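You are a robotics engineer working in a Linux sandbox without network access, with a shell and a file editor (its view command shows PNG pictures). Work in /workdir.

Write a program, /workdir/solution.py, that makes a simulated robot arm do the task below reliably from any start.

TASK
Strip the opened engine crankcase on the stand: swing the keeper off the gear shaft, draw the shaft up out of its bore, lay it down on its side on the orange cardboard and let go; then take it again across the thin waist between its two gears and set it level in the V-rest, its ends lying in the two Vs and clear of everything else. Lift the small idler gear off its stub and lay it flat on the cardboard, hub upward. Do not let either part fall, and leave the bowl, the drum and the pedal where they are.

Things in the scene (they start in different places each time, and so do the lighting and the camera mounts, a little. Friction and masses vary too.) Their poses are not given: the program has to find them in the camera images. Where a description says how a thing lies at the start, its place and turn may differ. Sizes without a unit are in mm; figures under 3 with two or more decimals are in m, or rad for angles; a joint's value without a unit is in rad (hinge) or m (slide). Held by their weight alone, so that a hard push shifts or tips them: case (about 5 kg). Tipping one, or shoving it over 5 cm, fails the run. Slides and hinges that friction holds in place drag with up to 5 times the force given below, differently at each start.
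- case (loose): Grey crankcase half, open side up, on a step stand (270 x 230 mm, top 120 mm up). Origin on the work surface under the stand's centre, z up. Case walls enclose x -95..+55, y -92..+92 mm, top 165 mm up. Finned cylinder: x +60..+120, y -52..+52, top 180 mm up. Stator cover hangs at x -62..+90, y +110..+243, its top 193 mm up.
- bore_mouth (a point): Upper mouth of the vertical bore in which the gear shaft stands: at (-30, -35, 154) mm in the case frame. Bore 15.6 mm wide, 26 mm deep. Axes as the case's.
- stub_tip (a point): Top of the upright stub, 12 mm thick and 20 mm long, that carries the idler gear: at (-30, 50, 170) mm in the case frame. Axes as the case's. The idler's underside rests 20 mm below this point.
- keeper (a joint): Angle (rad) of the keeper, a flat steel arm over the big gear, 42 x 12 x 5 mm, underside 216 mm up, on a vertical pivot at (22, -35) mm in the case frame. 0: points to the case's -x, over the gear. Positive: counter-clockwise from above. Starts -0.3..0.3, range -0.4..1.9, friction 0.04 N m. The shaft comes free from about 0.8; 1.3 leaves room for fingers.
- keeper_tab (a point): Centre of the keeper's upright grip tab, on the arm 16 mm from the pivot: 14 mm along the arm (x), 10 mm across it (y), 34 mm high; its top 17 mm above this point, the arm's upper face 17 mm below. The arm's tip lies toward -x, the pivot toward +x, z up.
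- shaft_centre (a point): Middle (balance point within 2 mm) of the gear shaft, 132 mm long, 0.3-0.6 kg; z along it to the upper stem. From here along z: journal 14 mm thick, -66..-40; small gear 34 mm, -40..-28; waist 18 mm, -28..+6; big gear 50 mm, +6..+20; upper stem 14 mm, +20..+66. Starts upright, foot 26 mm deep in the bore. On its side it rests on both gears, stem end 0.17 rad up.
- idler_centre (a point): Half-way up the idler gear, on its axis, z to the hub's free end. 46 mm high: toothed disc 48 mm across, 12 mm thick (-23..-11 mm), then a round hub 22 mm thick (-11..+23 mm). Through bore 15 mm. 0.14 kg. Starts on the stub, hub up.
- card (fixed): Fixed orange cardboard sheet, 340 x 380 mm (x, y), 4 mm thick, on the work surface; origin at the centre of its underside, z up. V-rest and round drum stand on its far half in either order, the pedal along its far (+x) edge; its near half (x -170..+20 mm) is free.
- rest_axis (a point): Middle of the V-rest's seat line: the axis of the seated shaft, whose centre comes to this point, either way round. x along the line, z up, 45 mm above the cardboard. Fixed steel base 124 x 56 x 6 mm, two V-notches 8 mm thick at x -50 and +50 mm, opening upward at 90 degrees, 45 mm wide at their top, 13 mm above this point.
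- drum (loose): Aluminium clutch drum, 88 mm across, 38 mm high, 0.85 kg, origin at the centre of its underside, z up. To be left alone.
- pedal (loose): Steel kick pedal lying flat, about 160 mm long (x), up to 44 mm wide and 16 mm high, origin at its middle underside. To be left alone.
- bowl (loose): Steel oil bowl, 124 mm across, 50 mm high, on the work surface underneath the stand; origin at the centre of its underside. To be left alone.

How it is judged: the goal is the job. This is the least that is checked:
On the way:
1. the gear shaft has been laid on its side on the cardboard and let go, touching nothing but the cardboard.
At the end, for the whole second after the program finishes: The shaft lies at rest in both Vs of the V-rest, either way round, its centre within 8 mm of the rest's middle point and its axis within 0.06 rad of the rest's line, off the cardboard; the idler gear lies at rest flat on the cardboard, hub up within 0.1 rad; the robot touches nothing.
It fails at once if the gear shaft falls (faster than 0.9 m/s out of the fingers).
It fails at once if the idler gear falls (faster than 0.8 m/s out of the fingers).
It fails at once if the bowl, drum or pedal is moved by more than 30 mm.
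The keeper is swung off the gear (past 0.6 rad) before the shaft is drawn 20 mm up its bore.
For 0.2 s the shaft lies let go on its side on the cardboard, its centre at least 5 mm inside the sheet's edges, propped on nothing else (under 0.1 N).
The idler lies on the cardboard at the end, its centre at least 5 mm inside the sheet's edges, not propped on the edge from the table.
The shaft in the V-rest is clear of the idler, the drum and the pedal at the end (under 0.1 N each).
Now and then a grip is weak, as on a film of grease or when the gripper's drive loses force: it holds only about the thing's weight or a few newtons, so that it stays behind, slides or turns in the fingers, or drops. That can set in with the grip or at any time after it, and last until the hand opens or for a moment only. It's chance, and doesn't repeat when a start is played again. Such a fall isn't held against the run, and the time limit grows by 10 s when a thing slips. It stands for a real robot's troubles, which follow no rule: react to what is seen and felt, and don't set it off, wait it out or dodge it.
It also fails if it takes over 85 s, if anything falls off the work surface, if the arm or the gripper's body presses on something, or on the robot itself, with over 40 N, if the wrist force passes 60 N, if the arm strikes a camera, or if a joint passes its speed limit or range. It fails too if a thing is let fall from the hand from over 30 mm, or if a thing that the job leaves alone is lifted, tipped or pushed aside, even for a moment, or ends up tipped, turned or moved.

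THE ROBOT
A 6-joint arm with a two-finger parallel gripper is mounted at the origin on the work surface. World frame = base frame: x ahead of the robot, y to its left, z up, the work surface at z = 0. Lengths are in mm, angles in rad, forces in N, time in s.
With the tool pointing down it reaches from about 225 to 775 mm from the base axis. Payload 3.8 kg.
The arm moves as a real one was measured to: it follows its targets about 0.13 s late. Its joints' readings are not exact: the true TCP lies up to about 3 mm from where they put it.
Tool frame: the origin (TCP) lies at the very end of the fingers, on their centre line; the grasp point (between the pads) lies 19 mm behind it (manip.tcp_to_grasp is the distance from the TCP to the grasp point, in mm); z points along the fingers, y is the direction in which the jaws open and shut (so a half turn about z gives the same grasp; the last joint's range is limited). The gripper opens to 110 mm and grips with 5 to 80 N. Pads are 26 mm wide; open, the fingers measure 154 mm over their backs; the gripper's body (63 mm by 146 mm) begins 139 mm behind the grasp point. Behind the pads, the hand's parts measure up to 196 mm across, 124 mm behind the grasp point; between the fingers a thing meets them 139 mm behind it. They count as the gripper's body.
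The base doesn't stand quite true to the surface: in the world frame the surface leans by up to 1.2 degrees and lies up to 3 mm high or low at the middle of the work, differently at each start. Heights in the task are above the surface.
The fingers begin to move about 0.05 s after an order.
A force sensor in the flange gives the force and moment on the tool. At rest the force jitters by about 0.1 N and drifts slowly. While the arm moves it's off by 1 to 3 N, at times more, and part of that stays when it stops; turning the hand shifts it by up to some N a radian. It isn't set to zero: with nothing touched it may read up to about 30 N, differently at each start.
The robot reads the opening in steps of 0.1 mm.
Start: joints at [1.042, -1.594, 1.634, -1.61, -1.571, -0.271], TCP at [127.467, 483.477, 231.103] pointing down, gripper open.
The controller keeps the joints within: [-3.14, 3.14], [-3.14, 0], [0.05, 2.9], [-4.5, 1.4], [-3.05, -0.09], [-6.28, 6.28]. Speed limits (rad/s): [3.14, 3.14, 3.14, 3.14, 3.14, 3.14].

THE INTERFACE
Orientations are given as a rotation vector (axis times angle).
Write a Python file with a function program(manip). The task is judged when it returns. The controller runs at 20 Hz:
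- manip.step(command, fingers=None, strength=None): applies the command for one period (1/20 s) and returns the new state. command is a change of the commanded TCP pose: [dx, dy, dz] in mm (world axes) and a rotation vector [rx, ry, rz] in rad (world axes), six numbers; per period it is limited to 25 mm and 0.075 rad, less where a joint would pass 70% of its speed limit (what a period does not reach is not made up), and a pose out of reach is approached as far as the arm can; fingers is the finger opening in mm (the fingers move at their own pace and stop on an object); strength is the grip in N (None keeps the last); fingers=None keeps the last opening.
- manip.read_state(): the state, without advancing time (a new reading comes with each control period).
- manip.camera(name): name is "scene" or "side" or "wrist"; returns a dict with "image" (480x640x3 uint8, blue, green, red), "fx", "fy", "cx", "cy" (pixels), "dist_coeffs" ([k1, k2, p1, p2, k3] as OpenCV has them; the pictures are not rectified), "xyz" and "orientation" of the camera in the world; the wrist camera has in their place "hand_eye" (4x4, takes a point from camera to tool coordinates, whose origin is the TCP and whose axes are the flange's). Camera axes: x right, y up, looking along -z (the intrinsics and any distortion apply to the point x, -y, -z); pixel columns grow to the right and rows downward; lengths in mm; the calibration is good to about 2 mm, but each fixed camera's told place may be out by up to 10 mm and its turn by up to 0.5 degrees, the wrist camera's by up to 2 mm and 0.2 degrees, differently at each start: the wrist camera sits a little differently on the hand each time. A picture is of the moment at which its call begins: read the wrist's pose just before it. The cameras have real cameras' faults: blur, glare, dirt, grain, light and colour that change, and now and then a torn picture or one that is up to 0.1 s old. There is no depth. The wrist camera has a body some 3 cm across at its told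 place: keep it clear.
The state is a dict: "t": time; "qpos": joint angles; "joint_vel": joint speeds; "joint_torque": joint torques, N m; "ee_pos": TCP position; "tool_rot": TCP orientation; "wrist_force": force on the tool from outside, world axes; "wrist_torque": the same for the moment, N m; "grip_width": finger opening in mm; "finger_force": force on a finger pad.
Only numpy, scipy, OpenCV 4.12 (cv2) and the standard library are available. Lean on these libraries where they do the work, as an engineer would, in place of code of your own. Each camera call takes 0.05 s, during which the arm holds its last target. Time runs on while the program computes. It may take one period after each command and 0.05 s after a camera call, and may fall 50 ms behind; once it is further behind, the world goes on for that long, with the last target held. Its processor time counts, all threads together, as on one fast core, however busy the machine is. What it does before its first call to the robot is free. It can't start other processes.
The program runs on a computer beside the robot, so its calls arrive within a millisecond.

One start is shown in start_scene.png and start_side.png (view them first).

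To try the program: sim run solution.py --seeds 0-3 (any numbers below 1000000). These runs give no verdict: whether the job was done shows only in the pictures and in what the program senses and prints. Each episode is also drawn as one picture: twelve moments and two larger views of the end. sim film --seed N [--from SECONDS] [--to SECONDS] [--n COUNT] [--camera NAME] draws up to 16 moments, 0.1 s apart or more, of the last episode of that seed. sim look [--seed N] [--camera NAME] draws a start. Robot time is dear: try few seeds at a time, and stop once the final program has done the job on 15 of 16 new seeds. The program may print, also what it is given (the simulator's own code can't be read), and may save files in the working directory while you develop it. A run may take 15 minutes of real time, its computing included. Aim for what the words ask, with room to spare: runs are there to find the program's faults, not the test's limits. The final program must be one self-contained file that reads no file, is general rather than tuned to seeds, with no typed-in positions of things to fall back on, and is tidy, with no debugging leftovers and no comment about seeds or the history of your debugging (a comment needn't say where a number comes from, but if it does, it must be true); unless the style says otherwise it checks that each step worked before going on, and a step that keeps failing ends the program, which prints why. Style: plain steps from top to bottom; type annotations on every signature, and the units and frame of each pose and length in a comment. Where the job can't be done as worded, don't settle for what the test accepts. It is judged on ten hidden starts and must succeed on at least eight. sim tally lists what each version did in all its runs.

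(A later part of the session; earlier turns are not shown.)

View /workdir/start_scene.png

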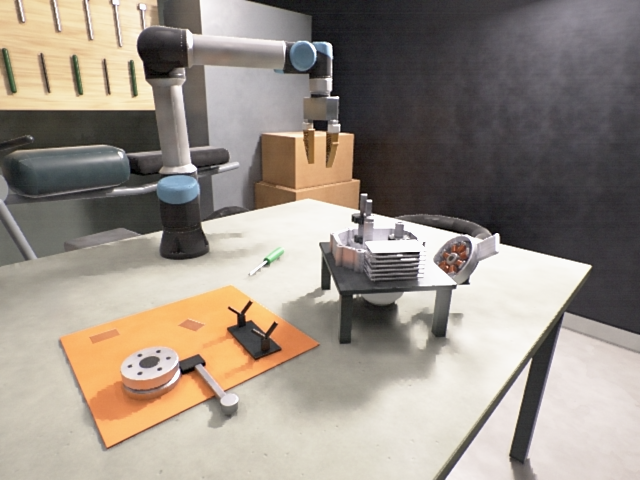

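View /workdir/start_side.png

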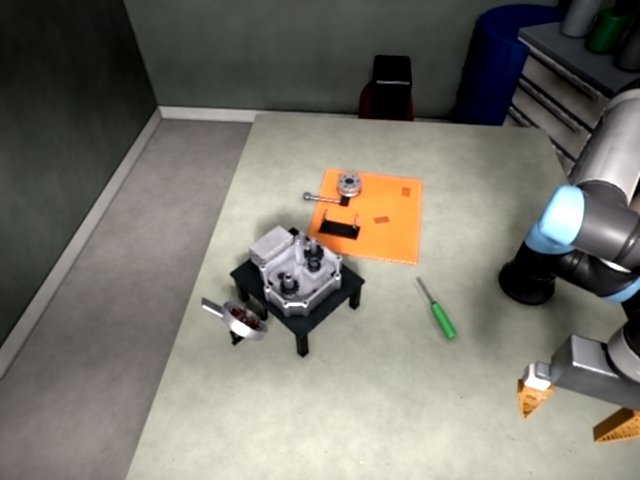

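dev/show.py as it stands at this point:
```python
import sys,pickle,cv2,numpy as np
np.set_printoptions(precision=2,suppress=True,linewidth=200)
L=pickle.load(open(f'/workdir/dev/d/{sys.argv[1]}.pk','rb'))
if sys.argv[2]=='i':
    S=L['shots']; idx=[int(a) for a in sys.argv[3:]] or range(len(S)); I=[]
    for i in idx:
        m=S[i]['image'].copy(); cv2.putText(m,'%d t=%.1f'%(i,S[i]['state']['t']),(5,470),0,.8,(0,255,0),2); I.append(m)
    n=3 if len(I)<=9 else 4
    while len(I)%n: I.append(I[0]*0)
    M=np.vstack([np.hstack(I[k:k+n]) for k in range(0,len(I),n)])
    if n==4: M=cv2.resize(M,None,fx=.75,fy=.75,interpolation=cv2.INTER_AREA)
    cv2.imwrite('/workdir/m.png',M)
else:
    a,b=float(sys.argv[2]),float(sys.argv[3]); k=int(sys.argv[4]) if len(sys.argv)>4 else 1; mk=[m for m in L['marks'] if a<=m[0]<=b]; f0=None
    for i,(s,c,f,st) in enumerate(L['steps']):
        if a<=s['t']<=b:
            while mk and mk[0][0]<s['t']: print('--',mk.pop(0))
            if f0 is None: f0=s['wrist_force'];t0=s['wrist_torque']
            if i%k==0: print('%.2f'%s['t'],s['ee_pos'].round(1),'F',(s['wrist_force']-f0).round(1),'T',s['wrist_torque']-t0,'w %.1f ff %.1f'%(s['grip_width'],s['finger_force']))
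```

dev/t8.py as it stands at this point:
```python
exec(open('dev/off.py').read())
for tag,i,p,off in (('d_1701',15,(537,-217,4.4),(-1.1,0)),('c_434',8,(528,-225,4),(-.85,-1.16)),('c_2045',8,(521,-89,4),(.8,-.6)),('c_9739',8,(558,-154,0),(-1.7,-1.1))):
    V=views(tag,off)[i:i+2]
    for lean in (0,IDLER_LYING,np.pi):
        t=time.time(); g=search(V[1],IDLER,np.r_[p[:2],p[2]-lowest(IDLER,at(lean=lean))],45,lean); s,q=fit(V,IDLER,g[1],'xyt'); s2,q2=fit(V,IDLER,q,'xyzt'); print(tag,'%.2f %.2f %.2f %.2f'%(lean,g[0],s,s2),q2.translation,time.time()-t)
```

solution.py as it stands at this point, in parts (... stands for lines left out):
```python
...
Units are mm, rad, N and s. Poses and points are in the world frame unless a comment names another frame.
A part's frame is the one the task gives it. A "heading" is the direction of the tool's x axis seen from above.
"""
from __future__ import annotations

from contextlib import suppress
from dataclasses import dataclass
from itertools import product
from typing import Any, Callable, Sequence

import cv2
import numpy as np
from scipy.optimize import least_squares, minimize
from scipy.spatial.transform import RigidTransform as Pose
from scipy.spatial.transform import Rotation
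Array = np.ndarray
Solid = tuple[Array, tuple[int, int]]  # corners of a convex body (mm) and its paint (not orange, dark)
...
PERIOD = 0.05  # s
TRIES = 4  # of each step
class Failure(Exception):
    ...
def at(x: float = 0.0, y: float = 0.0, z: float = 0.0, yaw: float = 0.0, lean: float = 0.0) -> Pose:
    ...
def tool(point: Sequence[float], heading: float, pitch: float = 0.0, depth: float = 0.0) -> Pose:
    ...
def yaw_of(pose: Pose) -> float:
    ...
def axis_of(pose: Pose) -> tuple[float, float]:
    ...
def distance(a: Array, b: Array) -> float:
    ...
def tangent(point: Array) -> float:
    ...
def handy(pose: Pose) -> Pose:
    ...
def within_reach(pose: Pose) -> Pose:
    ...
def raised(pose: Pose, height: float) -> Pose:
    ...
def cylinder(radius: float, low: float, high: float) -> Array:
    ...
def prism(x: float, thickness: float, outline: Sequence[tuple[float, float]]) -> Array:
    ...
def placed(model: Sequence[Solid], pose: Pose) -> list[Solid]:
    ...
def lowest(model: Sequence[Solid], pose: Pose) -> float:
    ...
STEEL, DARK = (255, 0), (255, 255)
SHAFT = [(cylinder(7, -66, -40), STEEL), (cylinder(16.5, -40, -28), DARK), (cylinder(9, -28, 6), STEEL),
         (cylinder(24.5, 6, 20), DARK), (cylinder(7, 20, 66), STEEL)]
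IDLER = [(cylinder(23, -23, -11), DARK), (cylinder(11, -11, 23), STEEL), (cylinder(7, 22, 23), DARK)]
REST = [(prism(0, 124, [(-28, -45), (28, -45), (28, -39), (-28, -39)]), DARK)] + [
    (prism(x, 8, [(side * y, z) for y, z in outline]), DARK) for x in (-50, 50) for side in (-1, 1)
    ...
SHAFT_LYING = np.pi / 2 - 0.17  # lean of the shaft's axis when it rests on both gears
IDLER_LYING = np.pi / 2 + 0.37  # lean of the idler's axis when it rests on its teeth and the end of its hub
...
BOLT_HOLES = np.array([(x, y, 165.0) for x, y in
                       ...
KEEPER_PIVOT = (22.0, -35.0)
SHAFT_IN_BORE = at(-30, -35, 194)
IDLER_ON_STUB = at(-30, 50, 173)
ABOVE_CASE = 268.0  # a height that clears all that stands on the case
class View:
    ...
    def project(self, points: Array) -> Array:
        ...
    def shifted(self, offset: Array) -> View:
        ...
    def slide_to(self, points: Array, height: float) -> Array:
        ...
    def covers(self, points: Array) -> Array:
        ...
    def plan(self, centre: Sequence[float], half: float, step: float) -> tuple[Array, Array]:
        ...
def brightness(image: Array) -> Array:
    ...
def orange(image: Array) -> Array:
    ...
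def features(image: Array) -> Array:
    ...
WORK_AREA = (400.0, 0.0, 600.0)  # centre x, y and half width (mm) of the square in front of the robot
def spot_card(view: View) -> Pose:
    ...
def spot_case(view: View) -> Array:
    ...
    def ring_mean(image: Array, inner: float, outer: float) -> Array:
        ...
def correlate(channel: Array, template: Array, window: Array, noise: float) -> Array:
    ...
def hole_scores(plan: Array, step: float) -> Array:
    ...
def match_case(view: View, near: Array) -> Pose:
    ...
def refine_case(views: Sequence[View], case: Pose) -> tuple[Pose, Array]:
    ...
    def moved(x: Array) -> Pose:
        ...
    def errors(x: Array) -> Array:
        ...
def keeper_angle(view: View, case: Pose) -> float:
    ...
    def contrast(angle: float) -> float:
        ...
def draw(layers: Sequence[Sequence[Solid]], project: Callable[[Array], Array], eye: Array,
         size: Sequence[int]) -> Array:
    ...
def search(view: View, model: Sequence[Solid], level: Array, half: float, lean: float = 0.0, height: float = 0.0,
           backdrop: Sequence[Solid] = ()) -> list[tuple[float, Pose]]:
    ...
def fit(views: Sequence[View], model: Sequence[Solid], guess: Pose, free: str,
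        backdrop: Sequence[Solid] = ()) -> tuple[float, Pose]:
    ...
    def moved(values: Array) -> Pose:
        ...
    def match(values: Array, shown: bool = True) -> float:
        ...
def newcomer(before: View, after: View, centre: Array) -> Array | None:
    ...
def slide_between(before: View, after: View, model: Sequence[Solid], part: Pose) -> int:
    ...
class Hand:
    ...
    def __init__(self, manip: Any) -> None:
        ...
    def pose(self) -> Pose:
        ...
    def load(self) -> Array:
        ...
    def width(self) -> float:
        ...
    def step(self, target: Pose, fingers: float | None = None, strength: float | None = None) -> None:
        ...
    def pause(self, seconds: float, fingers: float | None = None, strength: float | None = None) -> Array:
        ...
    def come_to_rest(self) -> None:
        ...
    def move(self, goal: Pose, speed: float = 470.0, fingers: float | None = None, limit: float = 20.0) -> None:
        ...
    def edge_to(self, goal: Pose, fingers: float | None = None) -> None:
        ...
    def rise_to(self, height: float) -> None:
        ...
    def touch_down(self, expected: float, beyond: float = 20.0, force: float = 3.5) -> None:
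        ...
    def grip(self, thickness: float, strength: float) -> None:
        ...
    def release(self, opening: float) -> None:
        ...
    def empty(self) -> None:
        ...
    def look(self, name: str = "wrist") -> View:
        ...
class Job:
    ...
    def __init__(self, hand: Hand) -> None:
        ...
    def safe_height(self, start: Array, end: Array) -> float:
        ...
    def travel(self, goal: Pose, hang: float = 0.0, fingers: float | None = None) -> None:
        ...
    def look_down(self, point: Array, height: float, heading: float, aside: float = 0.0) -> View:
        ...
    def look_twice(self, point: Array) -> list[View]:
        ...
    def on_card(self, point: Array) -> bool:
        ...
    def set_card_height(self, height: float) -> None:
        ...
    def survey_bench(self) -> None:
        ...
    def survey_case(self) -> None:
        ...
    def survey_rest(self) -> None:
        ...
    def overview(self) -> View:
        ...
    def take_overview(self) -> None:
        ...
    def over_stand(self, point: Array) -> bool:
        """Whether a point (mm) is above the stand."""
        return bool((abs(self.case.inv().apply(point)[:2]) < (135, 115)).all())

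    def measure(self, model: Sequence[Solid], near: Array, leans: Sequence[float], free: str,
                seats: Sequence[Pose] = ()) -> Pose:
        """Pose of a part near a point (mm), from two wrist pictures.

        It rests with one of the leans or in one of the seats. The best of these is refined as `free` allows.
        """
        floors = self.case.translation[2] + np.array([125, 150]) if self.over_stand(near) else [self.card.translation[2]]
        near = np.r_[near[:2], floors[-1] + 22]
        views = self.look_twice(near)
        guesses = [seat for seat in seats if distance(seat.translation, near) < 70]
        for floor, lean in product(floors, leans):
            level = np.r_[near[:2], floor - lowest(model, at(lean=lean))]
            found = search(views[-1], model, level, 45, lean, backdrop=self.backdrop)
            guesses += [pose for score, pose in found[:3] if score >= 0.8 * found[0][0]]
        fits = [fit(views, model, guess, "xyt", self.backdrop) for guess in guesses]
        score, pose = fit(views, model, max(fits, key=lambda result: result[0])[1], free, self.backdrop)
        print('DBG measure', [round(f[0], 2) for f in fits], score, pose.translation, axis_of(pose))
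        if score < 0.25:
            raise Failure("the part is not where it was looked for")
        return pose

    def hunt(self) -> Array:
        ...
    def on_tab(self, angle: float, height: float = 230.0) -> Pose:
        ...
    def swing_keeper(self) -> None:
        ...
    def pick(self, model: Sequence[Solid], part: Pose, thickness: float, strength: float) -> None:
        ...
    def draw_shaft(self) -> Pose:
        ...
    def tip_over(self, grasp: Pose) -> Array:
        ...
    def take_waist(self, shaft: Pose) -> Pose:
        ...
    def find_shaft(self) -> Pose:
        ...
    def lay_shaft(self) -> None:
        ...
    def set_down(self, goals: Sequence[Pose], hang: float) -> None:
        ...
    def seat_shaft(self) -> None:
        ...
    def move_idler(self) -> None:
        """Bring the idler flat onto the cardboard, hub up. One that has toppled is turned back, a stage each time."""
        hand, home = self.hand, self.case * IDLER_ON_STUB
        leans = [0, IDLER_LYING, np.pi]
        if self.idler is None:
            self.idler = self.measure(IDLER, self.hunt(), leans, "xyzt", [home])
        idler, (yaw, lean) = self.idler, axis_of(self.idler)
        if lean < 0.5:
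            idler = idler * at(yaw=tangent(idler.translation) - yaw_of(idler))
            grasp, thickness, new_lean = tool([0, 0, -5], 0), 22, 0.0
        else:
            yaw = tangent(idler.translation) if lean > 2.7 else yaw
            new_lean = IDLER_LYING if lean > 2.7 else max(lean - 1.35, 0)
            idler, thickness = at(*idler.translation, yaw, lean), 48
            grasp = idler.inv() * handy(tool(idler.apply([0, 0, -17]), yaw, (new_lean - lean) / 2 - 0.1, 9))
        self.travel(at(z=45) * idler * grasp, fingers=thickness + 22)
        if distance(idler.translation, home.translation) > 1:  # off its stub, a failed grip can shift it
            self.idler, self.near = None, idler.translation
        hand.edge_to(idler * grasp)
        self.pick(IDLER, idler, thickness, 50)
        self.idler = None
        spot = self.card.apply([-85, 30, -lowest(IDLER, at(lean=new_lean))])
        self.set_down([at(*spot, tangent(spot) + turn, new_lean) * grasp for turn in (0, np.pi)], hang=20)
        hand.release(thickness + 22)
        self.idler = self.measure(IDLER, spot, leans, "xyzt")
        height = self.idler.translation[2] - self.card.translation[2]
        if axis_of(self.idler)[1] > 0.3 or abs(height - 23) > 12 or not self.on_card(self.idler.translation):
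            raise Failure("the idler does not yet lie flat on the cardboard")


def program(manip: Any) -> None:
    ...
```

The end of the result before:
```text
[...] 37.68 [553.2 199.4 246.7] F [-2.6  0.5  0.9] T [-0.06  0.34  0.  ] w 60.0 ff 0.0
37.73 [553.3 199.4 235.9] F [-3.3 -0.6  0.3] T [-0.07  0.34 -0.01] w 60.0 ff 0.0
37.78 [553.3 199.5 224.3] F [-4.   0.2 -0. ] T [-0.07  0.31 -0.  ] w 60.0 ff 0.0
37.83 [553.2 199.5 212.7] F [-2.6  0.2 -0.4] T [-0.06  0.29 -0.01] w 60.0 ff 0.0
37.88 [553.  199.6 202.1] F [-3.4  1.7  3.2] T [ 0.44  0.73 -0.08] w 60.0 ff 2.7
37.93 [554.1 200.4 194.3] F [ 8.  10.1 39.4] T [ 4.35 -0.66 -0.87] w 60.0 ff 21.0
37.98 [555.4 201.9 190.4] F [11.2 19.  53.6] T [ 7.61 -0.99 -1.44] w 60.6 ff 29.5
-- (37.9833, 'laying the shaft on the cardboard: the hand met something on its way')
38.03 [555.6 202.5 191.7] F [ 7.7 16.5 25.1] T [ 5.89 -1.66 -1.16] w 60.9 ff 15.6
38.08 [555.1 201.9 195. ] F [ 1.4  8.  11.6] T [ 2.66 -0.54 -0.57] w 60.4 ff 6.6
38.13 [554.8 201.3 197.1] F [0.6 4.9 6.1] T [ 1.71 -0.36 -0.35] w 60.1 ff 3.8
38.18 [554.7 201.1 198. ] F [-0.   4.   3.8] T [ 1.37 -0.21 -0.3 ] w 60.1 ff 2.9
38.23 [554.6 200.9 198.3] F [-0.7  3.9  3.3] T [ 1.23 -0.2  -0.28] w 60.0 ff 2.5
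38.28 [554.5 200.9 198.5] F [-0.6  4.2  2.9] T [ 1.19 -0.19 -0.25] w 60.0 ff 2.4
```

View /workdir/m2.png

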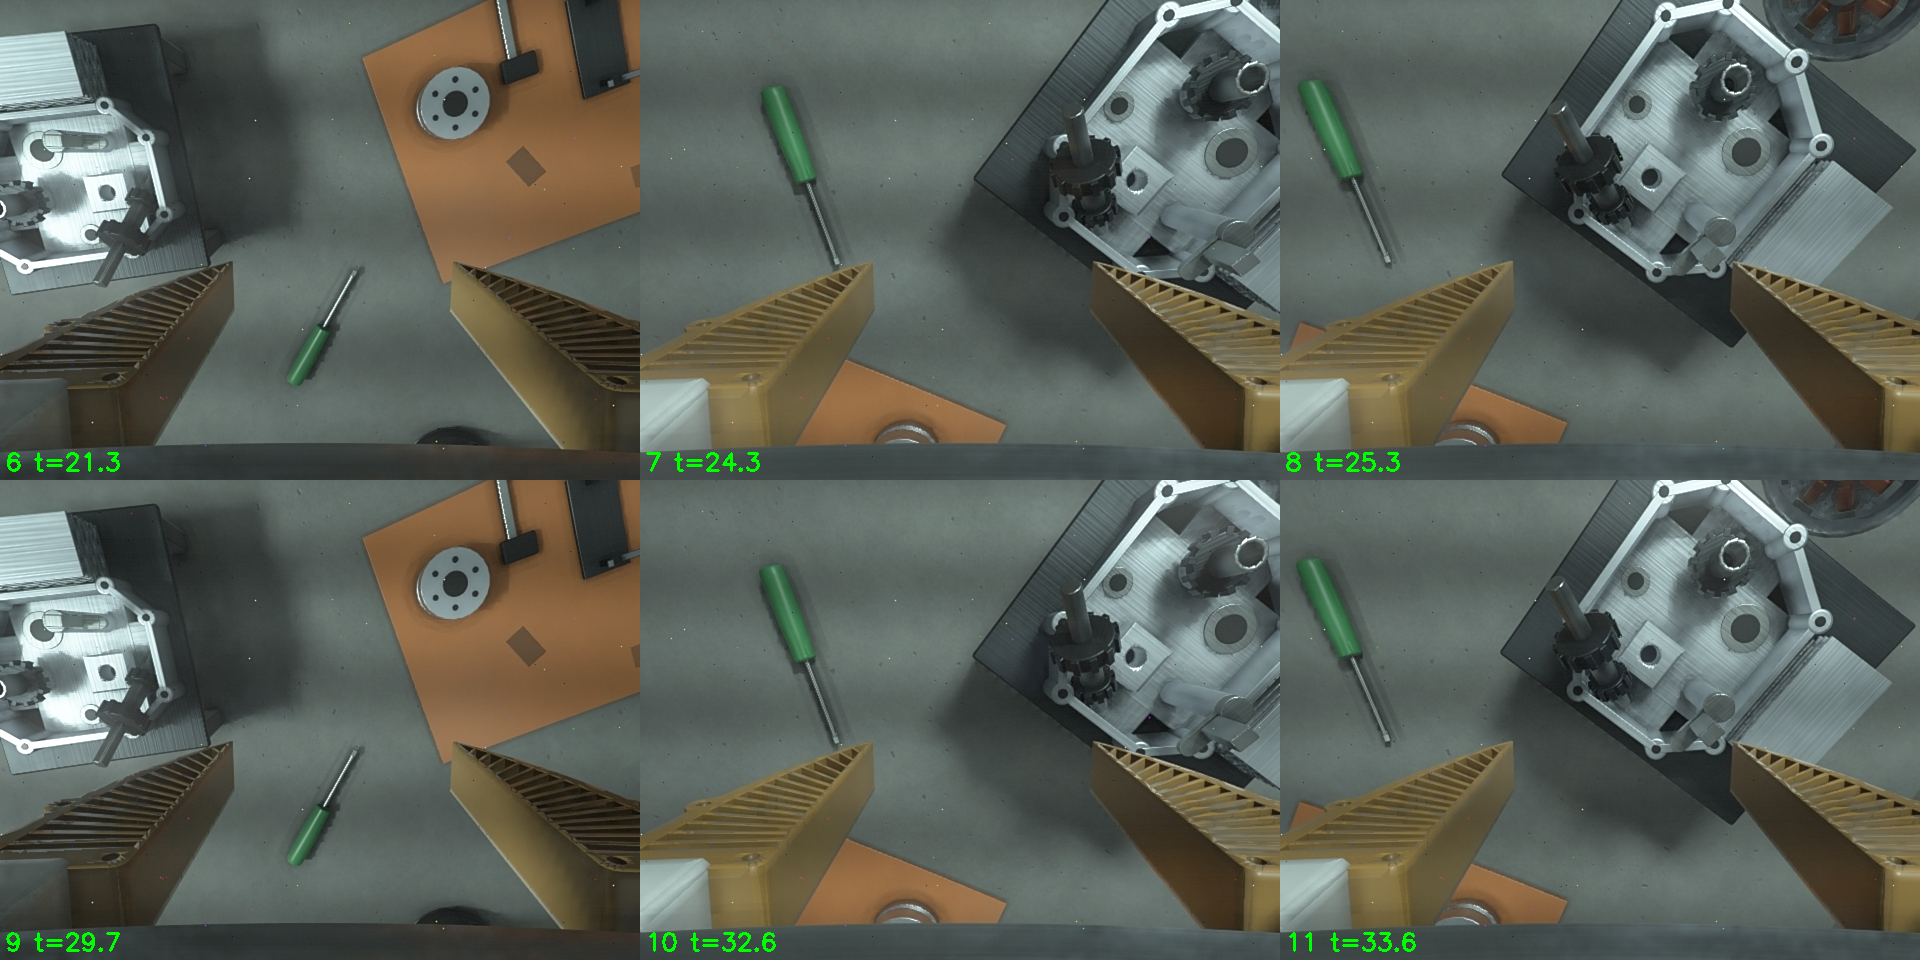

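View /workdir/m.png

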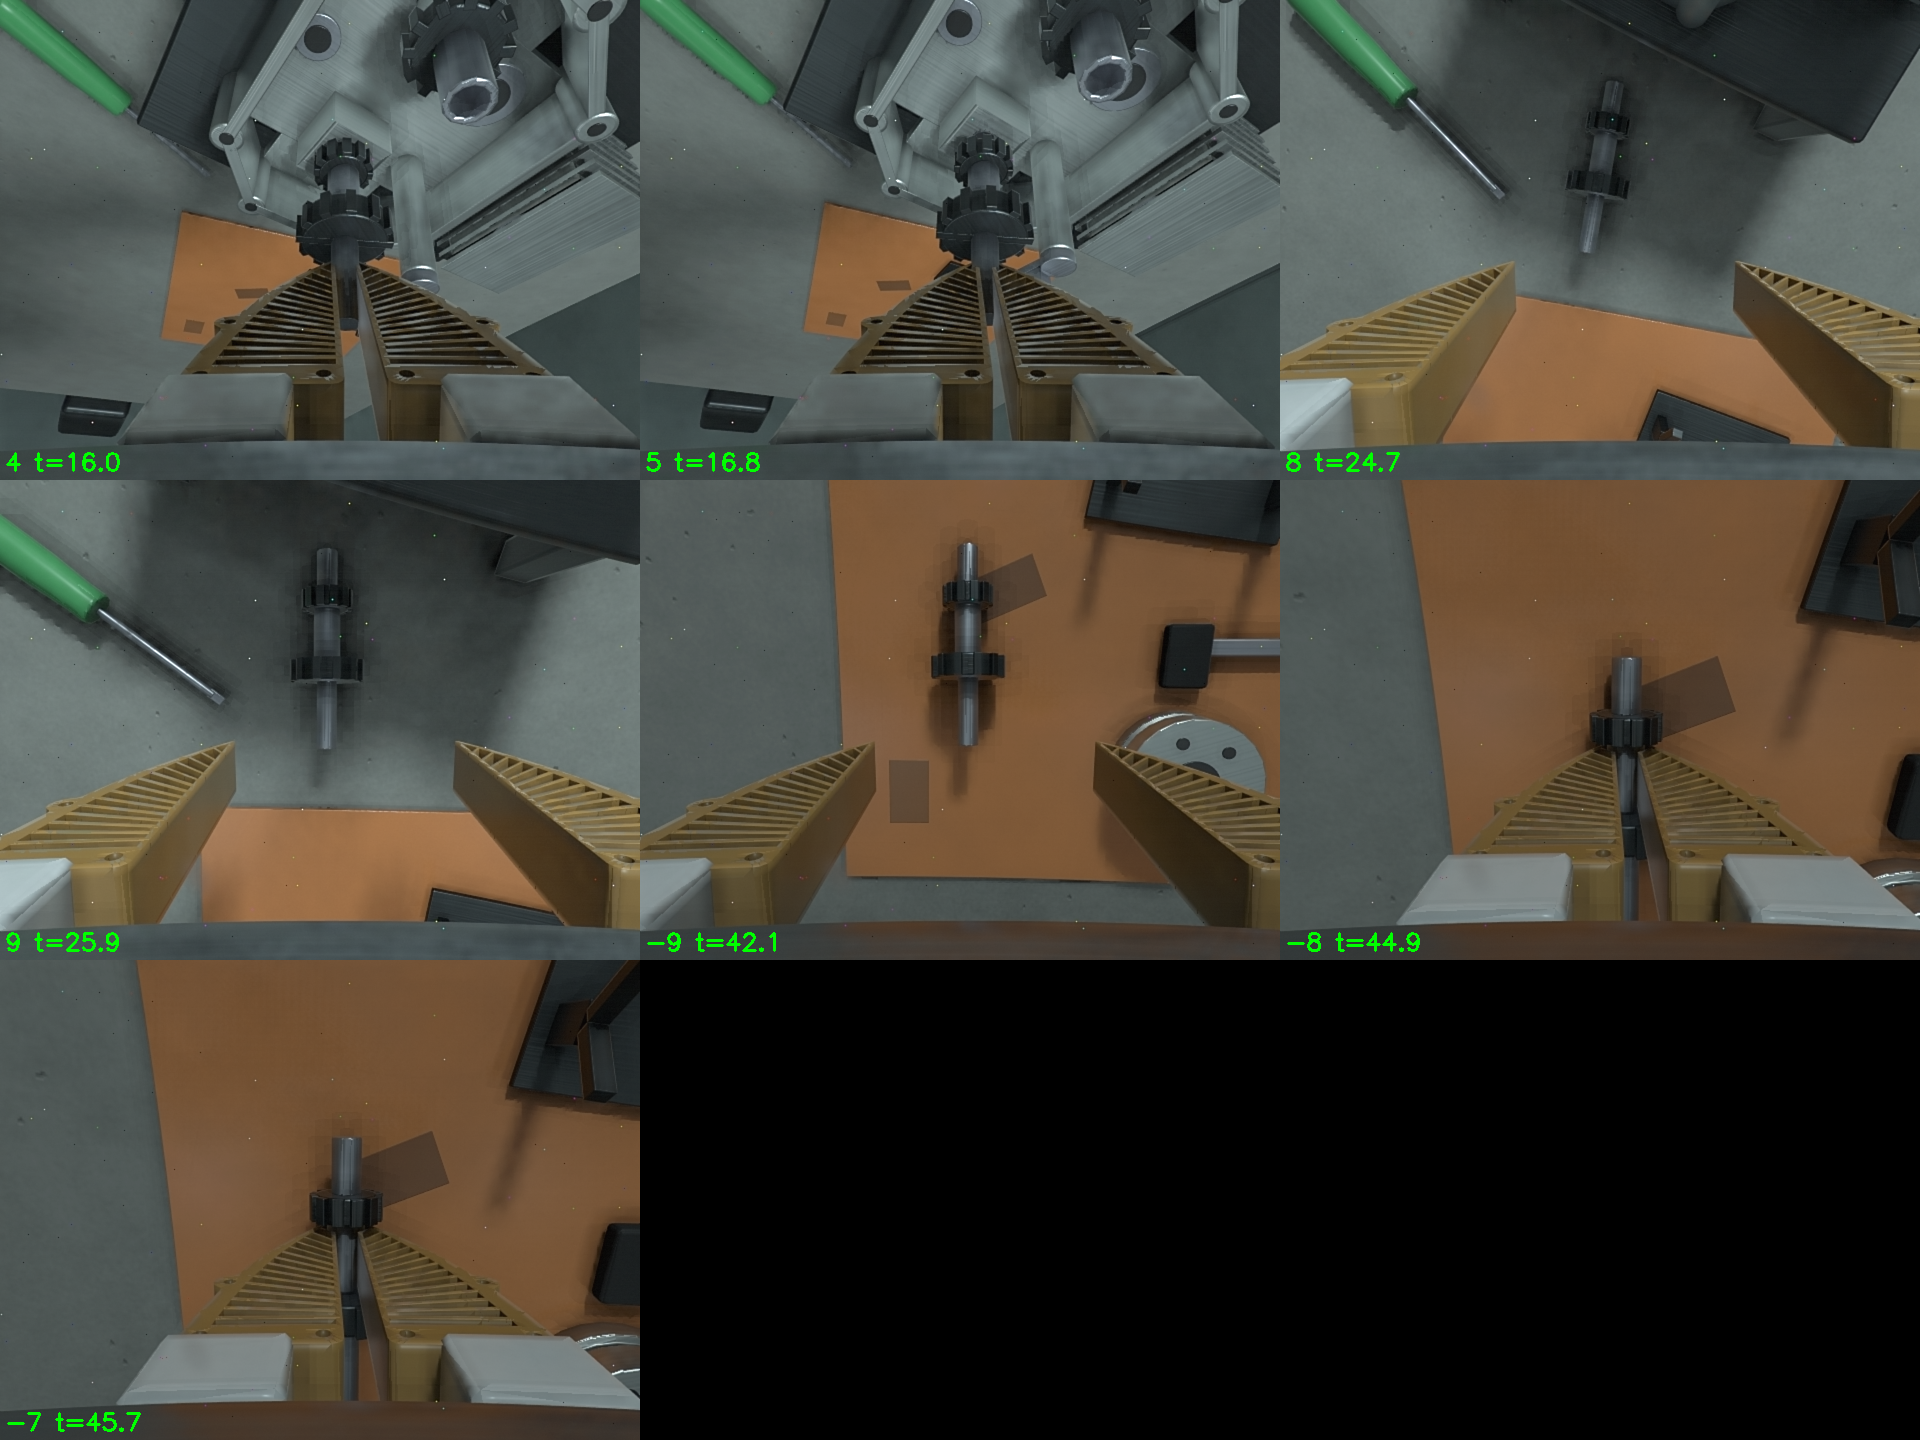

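```bash
cd /workdir; cat > dev/t12.py <<'E'
exec(open('dev/off.py').read())
V=views('j_9160',(-.3,.245))[7:9]; out=[]; R=[]
near=V[1].origin[:2]
for lean in (0.4,0.75,1.1,1.4):
  for floor in (133,158):
    t=time.time();f=search(V[1],SHAFT,np.r_[near,floor-lowest(SHAFT,at(lean=lean))],45,lean)
    for sc,p in f[:2]:
        s,q=fit(V,SHAFT,p,'xyt'); s2,q2=fit(V,SHAFT,q,'xyztl'); print(lean,floor,'%.2f %.2f %.2f'%(sc,s,s2),q2.translation,np.array(axis_of(q2))); R.append((s2,q2))
R.sort(key=lambda r:-r[0])
cv2.imwrite('m.png',np.vstack([np.hstack([overlay(v,SHAFT,q,2.5,450) for _,q in R[:4]]) for v in V]))
import glob
for f in sorted(glob.glob('dev/d/[f-z]_*.pk')):
    st=None;t0=0;ev=[];ok=False
    for s,c,fi,k in pickle.load(open(f,'rb'))['steps']:
        if k is not None: st=k; t0=s['t']
        if st and st>=20 and s['t']>t0+.25 and 1<s['finger_force']<.75*st and s['grip_width']>3: ev.append(round(s['t']-t0,2))
    print(f,ev[:1],ev[-1:],len(ev))
E
python3 dev/t12.py
```

View /workdir/m.png

```text
0.4 133 0.33 0.22 0.28 [511.258 204.376 179.521] [1.939 0.583]
0.4 133 0.32 0.25 0.26 [500.936 217.935 187.847] [2.825 0.377]
0.4 158 0.31 0.18 0.25 [519.314 284.043 159.072] [-0.037  0.367]
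0.4 158 0.30 0.18 0.26 [500.957 218.053 188.994] [2.853 0.393]
0.75 133 0.32 0.26 0.27 [503.657 209.838 183.176] [2.258 0.689]
0.75 133 0.28 0.21 0.24 [503.123 218.229 189.567] [3.064 0.562]
0.75 158 0.30 0.16 0.18 [518.711 223.799 213.425] [-3.061  0.829]
0.75 158 0.29 0.20 0.21 [515.58  204.515 214.203] [1.814 0.592]
1.1 133 0.27 0.19 0.21 [516.106 223.455 193.333] [-2.781  1.114]
1.1 133 0.27 0.23 0.23 [503.449 280.374 170.02 ] [-0.335  1.191]
1.1 158 0.29 0.21 0.21 [516.609 222.611 195.388] [-2.803  1.164]
1.1 158 0.27 0.20 0.25 [526.732 190.197 156.651] [2.931 1.157]
1.4 133 0.24 0.20 0.23 [503.708 280.678 168.152] [-0.338  1.171]
1.4 133 0.23 0.15 0.21 [515.452 195.011 143.488] [-0.062  1.1  ]
1.4 158 0.25 0.22 0.24 [503.487 278.397 184.289] [-0.282  1.324]
1.4 158 0.24 0.19 0.21 [513.514 223.196 205.714] [-2.892  1.187]
dev/d/f_2471.pk [] [] 0
dev/d/g_3003.pk [0.3] [3.35] 56
dev/d/g_407.pk [] [] 0
dev/d/g_7206.pk [] [] 0
dev/d/h_2433.pk [2.75] [2.8] 2
dev/d/h_254.pk [] [] 0
dev/d/h_8532.pk [] [] 0
dev/d/h_9480.pk [] [] 0
dev/d/i_7391.pk [] [] 0
dev/d/j_8092.pk [0.35] [1.8] 9
dev/d/j_9160.pk [] [] 0
```

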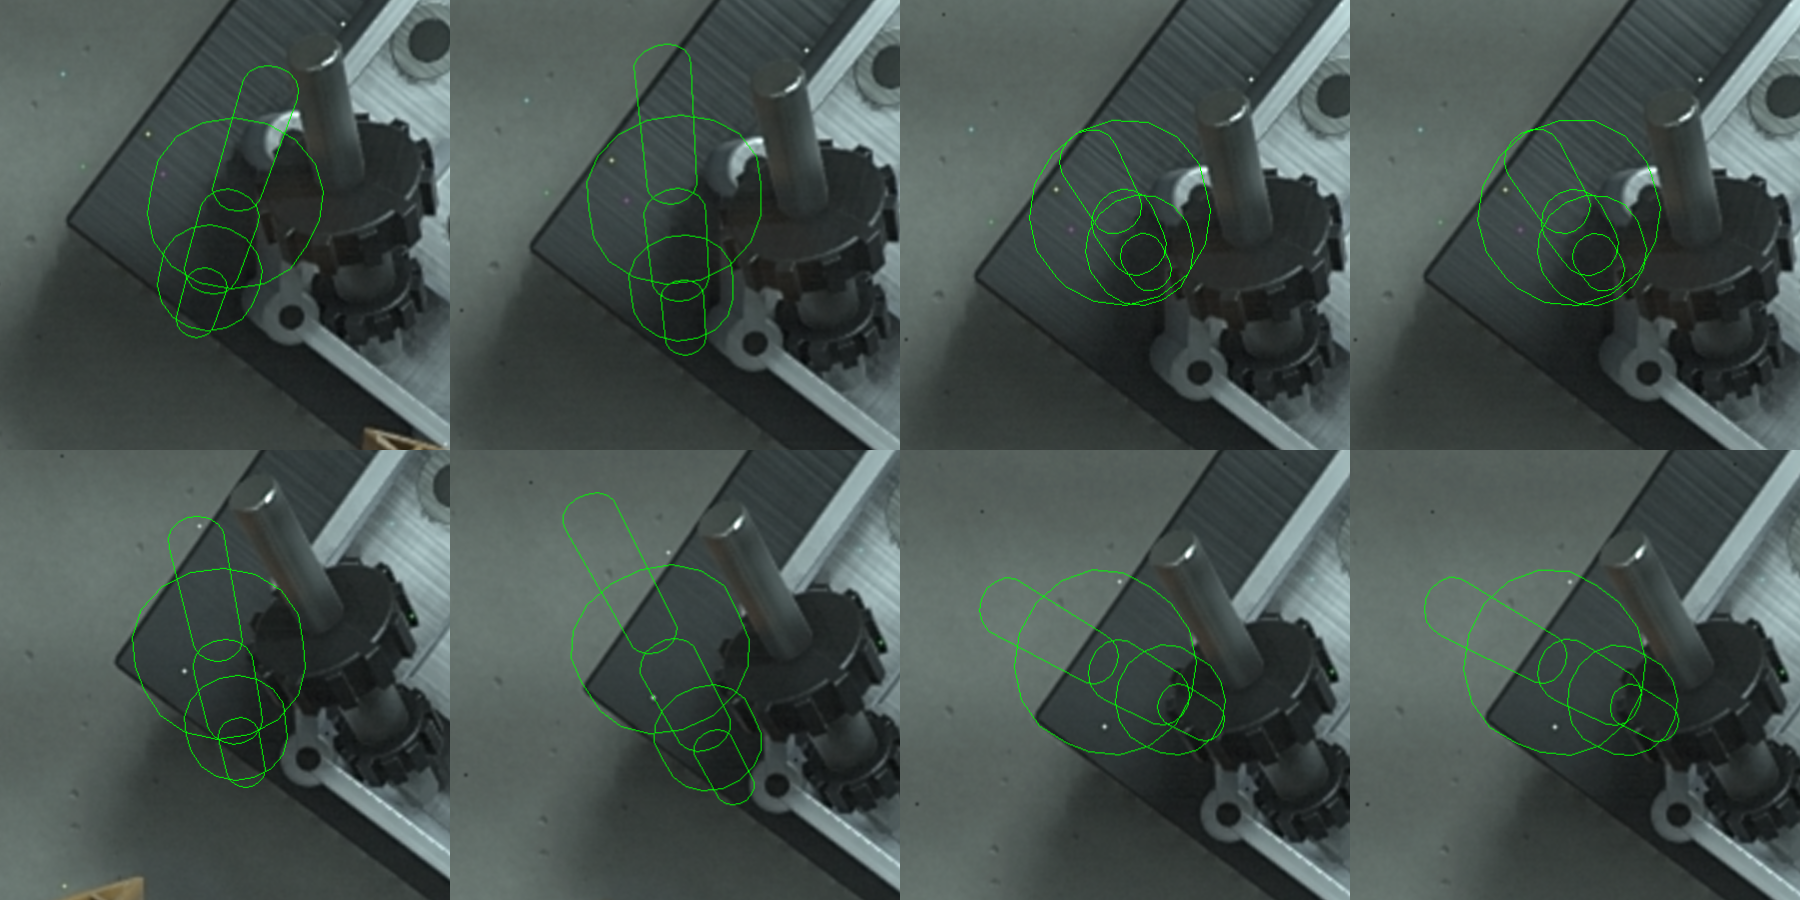

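```bash
cd /workdir; python3 - <<'E'
exec(open('dev/ed.py').read())
s=open('solution.py').read()
s=cut(s,"        It rests with one of the leans or","        fits = [fit(views, model, guess",'''        It is in one of the seats or, unless it is up on the stand, rests on the bench with one of the leans.
        The best of these is refined as `free` allows.
        """
        on_stand, floor = self.over_stand(near), self.card.translation[2]
        views = self.look_twice(np.r_[near[:2], self.case.translation[2] + 175 if on_stand else floor + 22])
        guesses = [seat for seat in seats if distance(seat.translation, near) < 70]
        for lean in [] if on_stand else leans:
            level = np.r_[near[:2], floor - lowest(model, at(lean=lean))]
            found = search(views[-1], model, level, 45, lean, backdrop=self.backdrop)
            guesses += [pose for score, pose in found[:3] if score >= 0.8 * found[0][0]]
        if not guesses:
            raise Failure("the part has fallen where it cannot be taken safely")
''')
s=sub(s,"from itertools import product\n","")
s=sub(s,'"xyzt", [home])','"xyzt", [home, home * at(z=20)])')
open('solution.py','w').write(s)
E
rm dev/d/[fgh]_*; r(){ echo "_FAULTS=$2" > dev/f$1.py; (cat solution.py dev/f$1.py; echo "_TAG='k'"; cat dev/wrap.py) > dev/r$1.py; sim run dev/r$1.py --seeds $1 > dev/o$1.txt; }
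r 21 "[(1,0.7,'weak')]"; r 22 "[(3,4.0,'drop')]"; r 23 "[(2,6.8,'drop')]"; r 24 "[(4,1.7,'drop')]"; cat dev/o2[1-4].txt
```

```text
seed 21: ran (56.51 s, 1.51 s of it while the program computed)
  peaks (forces smoothed over 0.04 s; joint_speed as a share of its limit): {'wrist_N': 14.11, 'joint_speed': 0.53}
  printed:
    5.7 DBG case [512.165 351.958   0.3  ] [-0.005  0.015  0.139] [-1.746  0.868] -0.21999999999999986
    16.3 DBG slide 0 10.0 79.9828633479774
    23.2 DBG floor 8.640786231407702 6.390267690492257 0.0
    26.5 DBG measure [0.72] 0.7258606553077698 [ 506.637 -187.441   30.86 ] (-1.6544765188629948, 1.4382323082611692)
    28.9 DBG rest 0.8447924852371216 [691.331 -99.097  47.894] 0.020599512880360906
    30.2 DBG waist 0.7214531302452087 [-0.201  1.012  0.   ]
    33.8 DBG slide 0 14.0 69.9880376458168
    37.7 DBG down [-0.016  0.832  2.259]
    39.5 DBG seated 0.7726424932479858 -0.3327356388484759 -0.8169761922736143 -0.002011493996246763
    46.9 DBG slide 0 18.375 49.9968633522764
    51.8 DBG down [ 0.279 -0.226  0.208]
    55.2 DBG measure [0.72, 0.47, 0.58, 0.61, 0.59] 0.7215678691864014 [ 508.818 -143.243   31.86 ] (0.0, 0.0)
    55.2 Done: the shaft is in the V-rest and the idler on the cardboard.
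    log k_1197
seed 21 drawn, picture: /workdir/pics/film_33_21.png
1 run
seed 22: ran (64.47 s, 1.87 s of it while the program computed)
  peaks (forces smoothed over 0.04 s; joint_speed as a share of its limit): {'wrist_N': 17.67, 'joint_speed': 0.56}
  printed:
    5.3 DBG case [455.615 335.268  -2.736] [-0.002  0.006  0.485] [-1.809  0.036] -0.2599999999999999
    15.7 DBG slide -4 6.625 80.00714762834832
    22.3 DBG floor 4.211236320879507 1.6449445139542136 0.0
    25.7 DBG measure [0.74] 0.7416436076164246 [539.218 -60.951  24.272] (-1.4792614543752092, 1.4509335355757587)
    27.9 DBG rest 0.8694340586662292 [ 696.917 -137.005   43.826] 2.8659124527252433
    29.1 DBG waist 0.7404512166976929 [-0.119  1.6    0.   ]
    32.7 DBG slide -14 9.5 69.99953046441078
    33.3 seating the shaft: the grip is weak or the part slid in it
    36.8 DBG measure [0.74] 0.7462157011032104 [540.076 -60.712  22.692] (-1.4758249840613644, 1.460737869331908)
    37.7 DBG waist 0.7400339245796204 [-0.217  1.26   0.   ]
    41.3 DBG slide 0 10.625 69.85228049772559
    45.7 DBG down [0.053 0.557 1.586]
    47.6 DBG seated 0.8264883756637573 0.34200126495125005 -0.5206932235135042 -0.0009417416602516468
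    55.4 DBG slide 0 16.25 49.996287546507574
    59.8 DBG down [ 0.328 -0.076  0.124]
    63.2 DBG measure [0.74, 0.47, 0.49, 0.48, 0.61] 0.7372888922691345 [534.239 -18.404  24.347] (0.0, 0.0)
    63.2 Done: the shaft is in the V-rest and the idler on the cardboard.
    log k_833
seed 22 drawn, picture: /workdir/pics/film_34_22.png
1 run
seed 23: ran (70.35 s, 1.8 s of it while the program computed)
  peaks (forces smoothed over 0.04 s; joint_speed as a share of its limit): {'wrist_N': 10.6, 'joint_speed': 0.59}
  printed:
    5.9 DBG case [483.137 364.581  -0.277] [-0.006 -0.005 -0.008] [-1.837 -0.972] -0.019999999999999685
    16.4 DBG slide 0 6.875 75.45405627926812
    21.8 INJECT drop [ 455.592 -197.315   95.316]
    22.2 laying the shaft on the cardboard: the part slipped out of the fingers
    25.8 DBG newcomer 0.4114205 [ 451.659 -210.953   27.498]
    29.2 DBG measure [0.74, 0.5] 0.7406429052352905 [ 457.174 -202.403   30.52 ] (-1.5788725012026286, 1.4250041307049646)
    30.1 DBG waist 0.7196674346923828 [0.008 1.59  0.   ]
    33.7 DBG slide 0 10.75 70.05990767615003
    36.6 DBG down [ 0.154 -0.095 -0.268]
    39.9 DBG measure [0.75] 0.7494705319404602 [ 457.286 -193.064   30.107] (-1.631667089009021, 1.4247339082875041)
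    42.2 DBG rest 0.8245841264724731 [ 611.194 -296.5     53.315] 2.9358741733464115
    43.4 DBG waist 0.7257046699523926 [-0.129  1.431  0.   ]
    47.0 DBG slide 0 10.75 70.11585450811253
    51.1 DBG down [0.194 0.864 2.172]
    53.0 DBG seated 0.7814212441444397 -0.793440506405318 -0.49977455951034244 0.007232156756061571
    60.9 DBG slide 0 16.375 49.99691522770718
    65.7 DBG down [ 0.204 -0.133  1.385]
    69.0 DBG measure [0.69, 0.45, 0.45, 0.58, 0.57] 0.693730354309082 [ 459.272 -162.312   30.86 ] (0.0, 0.0)
    69.0 Done: the shaft is in the V-rest and the idler on the cardboard.
    log k_7990
seed 23 drawn, picture: /workdir/pics/film_35_23.png
1 run
seed 24: ran (71.49 s, 1.54 s of it while the program computed)
  peaks (forces smoothed over 0.04 s; joint_speed as a share of its limit): {'wrist_N': 7.2, 'joint_speed': 0.54}
  printed:
    5.6 DBG case [480.832 309.329   4.481] [ 0.019 -0.013  0.149] [0.453 2.067] -0.17999999999999983
    16.1 DBG slide 0 10.0 79.97983798384666
    22.7 DBG floor 2.615698947483665 1.1481268256985468 0.0
    26.0 DBG measure [0.74] 0.7649565935134888 [423.756 -94.59   22.248] (-1.6969685138009236, 1.4931849276068492)
    28.3 DBG rest 0.8020279407501221 [597.776  -3.519  46.122] 2.954285274686737
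    29.6 DBG waist 0.7490372061729431 [-0.338  0.381  0.   ]
    33.2 DBG slide 0 14.0 69.90388550286298
    37.2 DBG down [0.087 0.6   1.841]
    39.1 DBG seated 0.7368272542953491 -1.1478975477402855 0.0595202013269045 -0.002567642404007641
    46.8 DBG slide 0 18.5 49.99479254537903
    47.1 INJECT drop [441.468 350.7   211.565]
    47.6 moving the idler: the part slipped out of the fingers
    51.1 DBG newcomer 0.059629824 [506.663 388.129  20.248]
    55.1 DBG measure [0.06, 0.0] 0.07496003806591034 [434.638 325.112 157.26 ] (-1.6608253907445039, 0.02257856950866531)
    55.1 moving the idler: the part is not where it was looked for
    58.6 DBG newcomer 0.05994464 [506.674 388.122  20.248]
    62.6 DBG measure [0.06, 0.0] 0.07786809653043747 [435.401 326.072 143.508] (-1.7535231147891366, 0.022578569508665308)
    62.6 moving the idler: the part is not where it was looked for
    66.1 DBG newcomer 0.05991723 [506.67  388.117  20.248]
    70.1 DBG measure [0.06, -0.0] 0.10737372934818268 [435.212 333.711 121.465] (-1.6472453210201787, 0.02257856950866531)
    70.1 moving the idler: the part is not where it was looked for
    70.1 Stopped: moving the idler failed 4 times.
    log k_9978
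seed 24 drawn, picture: /workdir/pics/film_36_24.png
1 run
```

```bash
cd /workdir; python3 dev/show.py k_9978 i -9 -8 -7; python3 dev/show.py k_833 14.4 15.7 2;python3 dev/show.py k_833 31.3 33.4 2; python3 dev/show.py k_1197 9 11.5 4
```

View /workdir/m.png

```text
14.49 [451.5 280.6 228.1] F [-1.4 -0.5  0.7] T [-0.25  0.22 -0.35] w 10.1 ff 80.0
14.59 [451.5 280.6 228.1] F [-1.6 -0.7  0.5] T [-0.25  0.24 -0.37] w 10.1 ff 80.0
14.69 [451.5 280.6 228.1] F [-1.5 -0.6  0.6] T [-0.26  0.27 -0.35] w 10.0 ff 27.5
14.79 [451.5 280.6 228.1] F [-1.7 -0.6  0.6] T [-0.24  0.26 -0.35] w 10.2 ff 24.8
15.04 [451.5 280.6 228.2] F [-1.6 -0.5 -2.2] T [ 0.26  0.4  -0.29] w 10.2 ff 24.7
15.14 [451.4 280.6 230. ] F [-0.7 -0.  -2.6] T [ 0.27  0.4  -0.24] w 10.2 ff 24.7
15.24 [451.4 280.6 234.2] F [-0.9 -0.4 -3.6] T [ 0.58  0.46 -0.2 ] w 6.6 ff 80.0
15.34 [451.5 280.7 239. ] F [-1.4  0.1 -3.3] T [ 0.45  0.54 -0.27] w 6.6 ff 80.0
15.44 [451.5 280.7 241.8] F [-1.2 -0.9 -3.1] T [ 0.48  0.51 -0.28] w 6.6 ff 80.0
15.54 [451.5 280.7 242.5] F [-1.3 -0.2 -3.7] T [ 0.54  0.49 -0.25] w 6.6 ff 80.0
31.36 [538.3 -50.9   8.6] F [-4.1 -1.3 -2.3] T [-0.29  0.29 -0.07] w 15.0 ff 17.5
31.46 [538.3 -50.9   8.6] F [ 0.2  0.2 -0.7] T [ 0.01 -0.05  0.02] w 10.8 ff 69.5
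31.56 [538.3 -50.9   8.6] F [ 0.3  0.4 -1.1] T [ 0.01 -0.08  0.02] w 10.8 ff 70.4
31.66 [538.3 -50.9   8.6] F [-0.1  0.4 -0.7] T [0.04 0.02 0.02] w 15.5 ff 9.5
31.91 [538.3 -50.9   8.6] F [ 0.1  0.3 -0.9] T [ 0.01 -0.01  0.01] w 15.6 ff 9.0
32.01 [538.2 -50.9   9.4] F [-0.3 -0.  -1.6] T [ 0.03 -0.04  0.03] w 15.6 ff 9.0
32.11 [538.2 -50.8  12.6] F [ 0.2  0.7 -2.3] T [ 0.06 -0.01 -0.  ] w 15.6 ff 9.0
32.21 [538.3 -50.8  17.5] F [ 0.4 -0.3 -1.3] T [0.04 0.09 0.01] w 15.6 ff 9.0
32.31 [538.4 -50.8  21.5] F [ 0.1 -0.2 -3.8] T [ 0.16 -0.01  0.02] w 10.5 ff 70.4
32.41 [538.2 -50.7  22.9] F [ 0.2 -0.5 -4. ] T [ 0.19  0.05 -0.03] w 9.5 ff 70.0
32.51 [538.2 -50.7  23.2] F [ 0.1 -0.3 -4. ] T [ 0.21  0.04 -0.01] w 9.5 ff 70.0
-- (32.6583, 'DBG slide -14 9.5 69.99953046441078')
32.76 [538.1 -50.7  23.3] F [ 0.1 -0.1 -3.5] T [ 0.2   0.02 -0.02] w 9.5 ff 70.0
32.86 [538.2 -50.7  23.3] F [ 0.  -0.1 -3.9] T [ 0.22  0.03 -0.02] w 9.5 ff 70.0
32.96 [538.1 -50.7  23.3] F [-0.  -0.1 -3.4] T [ 0.19  0.05 -0.01] w 9.5 ff 70.0
33.06 [538.2 -50.8  21.9] F [ 0.4 -0.6 -3.2] T [ 0.2   0.06 -0.  ] w 9.5 ff 70.0
33.16 [539.  -51.1  20.3] F [-3.4  3.1 21. ] T [-0.33  1.21 -0.19] w 9.5 ff 70.0
33.26 [539.1 -51.1  20.8] F [0.1 0.2 5.4] T [-0.31 -0.16  0.01] w 9.5 ff 70.0
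-- (33.3083, 'seating the shaft: the grip is weak or the part slid in it')
33.36 [538.8 -51.   21.1] F [ 1.  -0.1  2.1] T [-0.27 -0.39  0.05] w 9.5 ff 70.0
9.07 [526.2 323.  231.8] F [ 0.4 -0.3  0.6] T [-0.03  0.    0.01] w 34.0 ff 0.0
9.27 [526.2 323.  230.4] F [1.  0.1 0.8] T [-0.02  0.02  0.03] w 34.0 ff 0.0
9.47 [526.2 323.4 230.3] F [1.3 2.5 0.6] T [ 0.85 -0.18  0.09] w 7.9 ff 25.0
9.67 [526.2 323.4 230.3] F [1.5 2.5 0.6] T [ 0.83 -0.22  0.08] w 7.9 ff 25.0
9.87 [526.2 323.1 230.3] F [ 2.1  5.3 -1. ] T [ 1.66 -0.57 -0.1 ] w 7.9 ff 25.0
10.07 [526.2 321.6 230.4] F [ 2.7  8.  -1.2] T [ 2.33 -0.63 -0.01] w 9.4 ff 5.0
10.27 [526.6 319.7 230.4] F [ 2.5  7.8 -0.3] T [ 2.81 -0.66 -0.01] w 9.6 ff 5.0
10.47 [527.4 317.  230.4] F [0.5 8.6 0.1] T [ 2.74 -0.19 -0.  ] w 9.8 ff 5.0
10.67 [528.9 314.2 230.4] F [-0.6  8.9  1. ] T [2.62 0.55 0.05] w 9.9 ff 5.0
10.87 [531.  311.7 230.4] F [-2.6  8.6  1.1] T [2.26 1.38 0.1 ] w 10.1 ff 5.0
11.07 [533.5 309.8 230.3] F [-6.1  6.3  2.3] T [1.69 2.15 0.14] w 10.4 ff 5.0
11.27 [536.1 308.5 230.2] F [-7.1  4.   2.5] T [1.05 2.63 0.15] w 10.6 ff 5.0
11.47 [538.4 307.7 230.1] F [-8.7  3.1  2.8] T [0.39 2.85 0.16] w 10.8 ff 5.0
```

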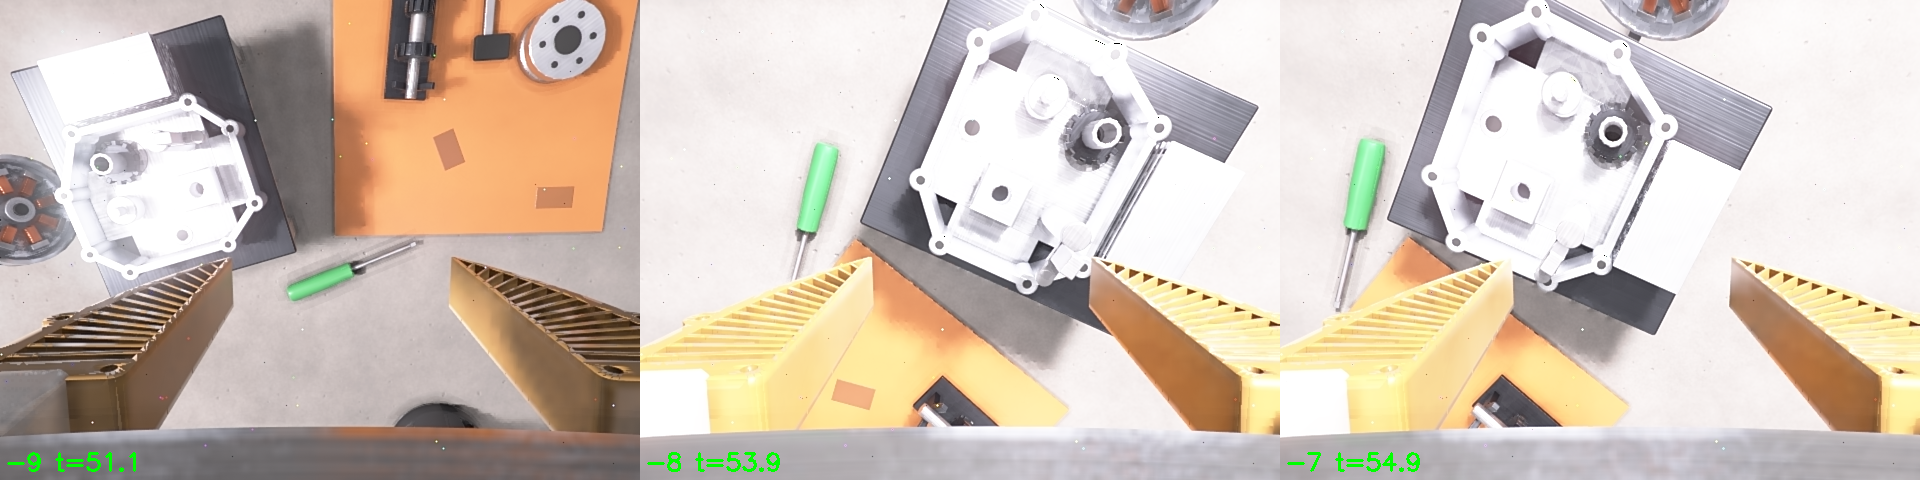

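```bash
cd /workdir; cat > dev/t13.py <<'E'
exec(open('dev/off.py').read())
V=views('k_9978',(.453,2.067))[-8:-6]; out=[]
for floor in (125,135,145):
    f=search(V[1],IDLER,np.r_[V[1].origin[:2],4.5+floor+23],45,0)
    s,q=fit(V,IDLER,f[0][1],'xyt'); s2,q2=fit(V,IDLER,q,'xyzt'); s3,q3=fit(V,IDLER,q2,'xyztl');print(floor,f[0][0],s,s2,q2.translation,s3,axis_of(q3)); out.append(np.vstack([overlay(v,IDLER,q2,4,400) for v in V]))
cv2.imwrite('m.png',np.hstack(out))
E
python3 dev/t13.py
```

View /workdir/m.png

```text
125 0.40104007720947266 0.31218165159225464 0.3198052942752838 [492.847 347.955 155.548] 0.32848814129829407 (-3.0694477996232266, 0.05153347891337266)
135 0.41737842559814453 0.3137964606285095 0.3204295039176941 [492.68  347.954 156.721] 0.32934051752090454 (-2.944325439890435, 0.047582498599607746)
145 0.42231667041778564 0.3113514482975006 0.3172251582145691 [492.647 347.926 176.577] 0.3172251582145691 (0.0, 0.0)
```

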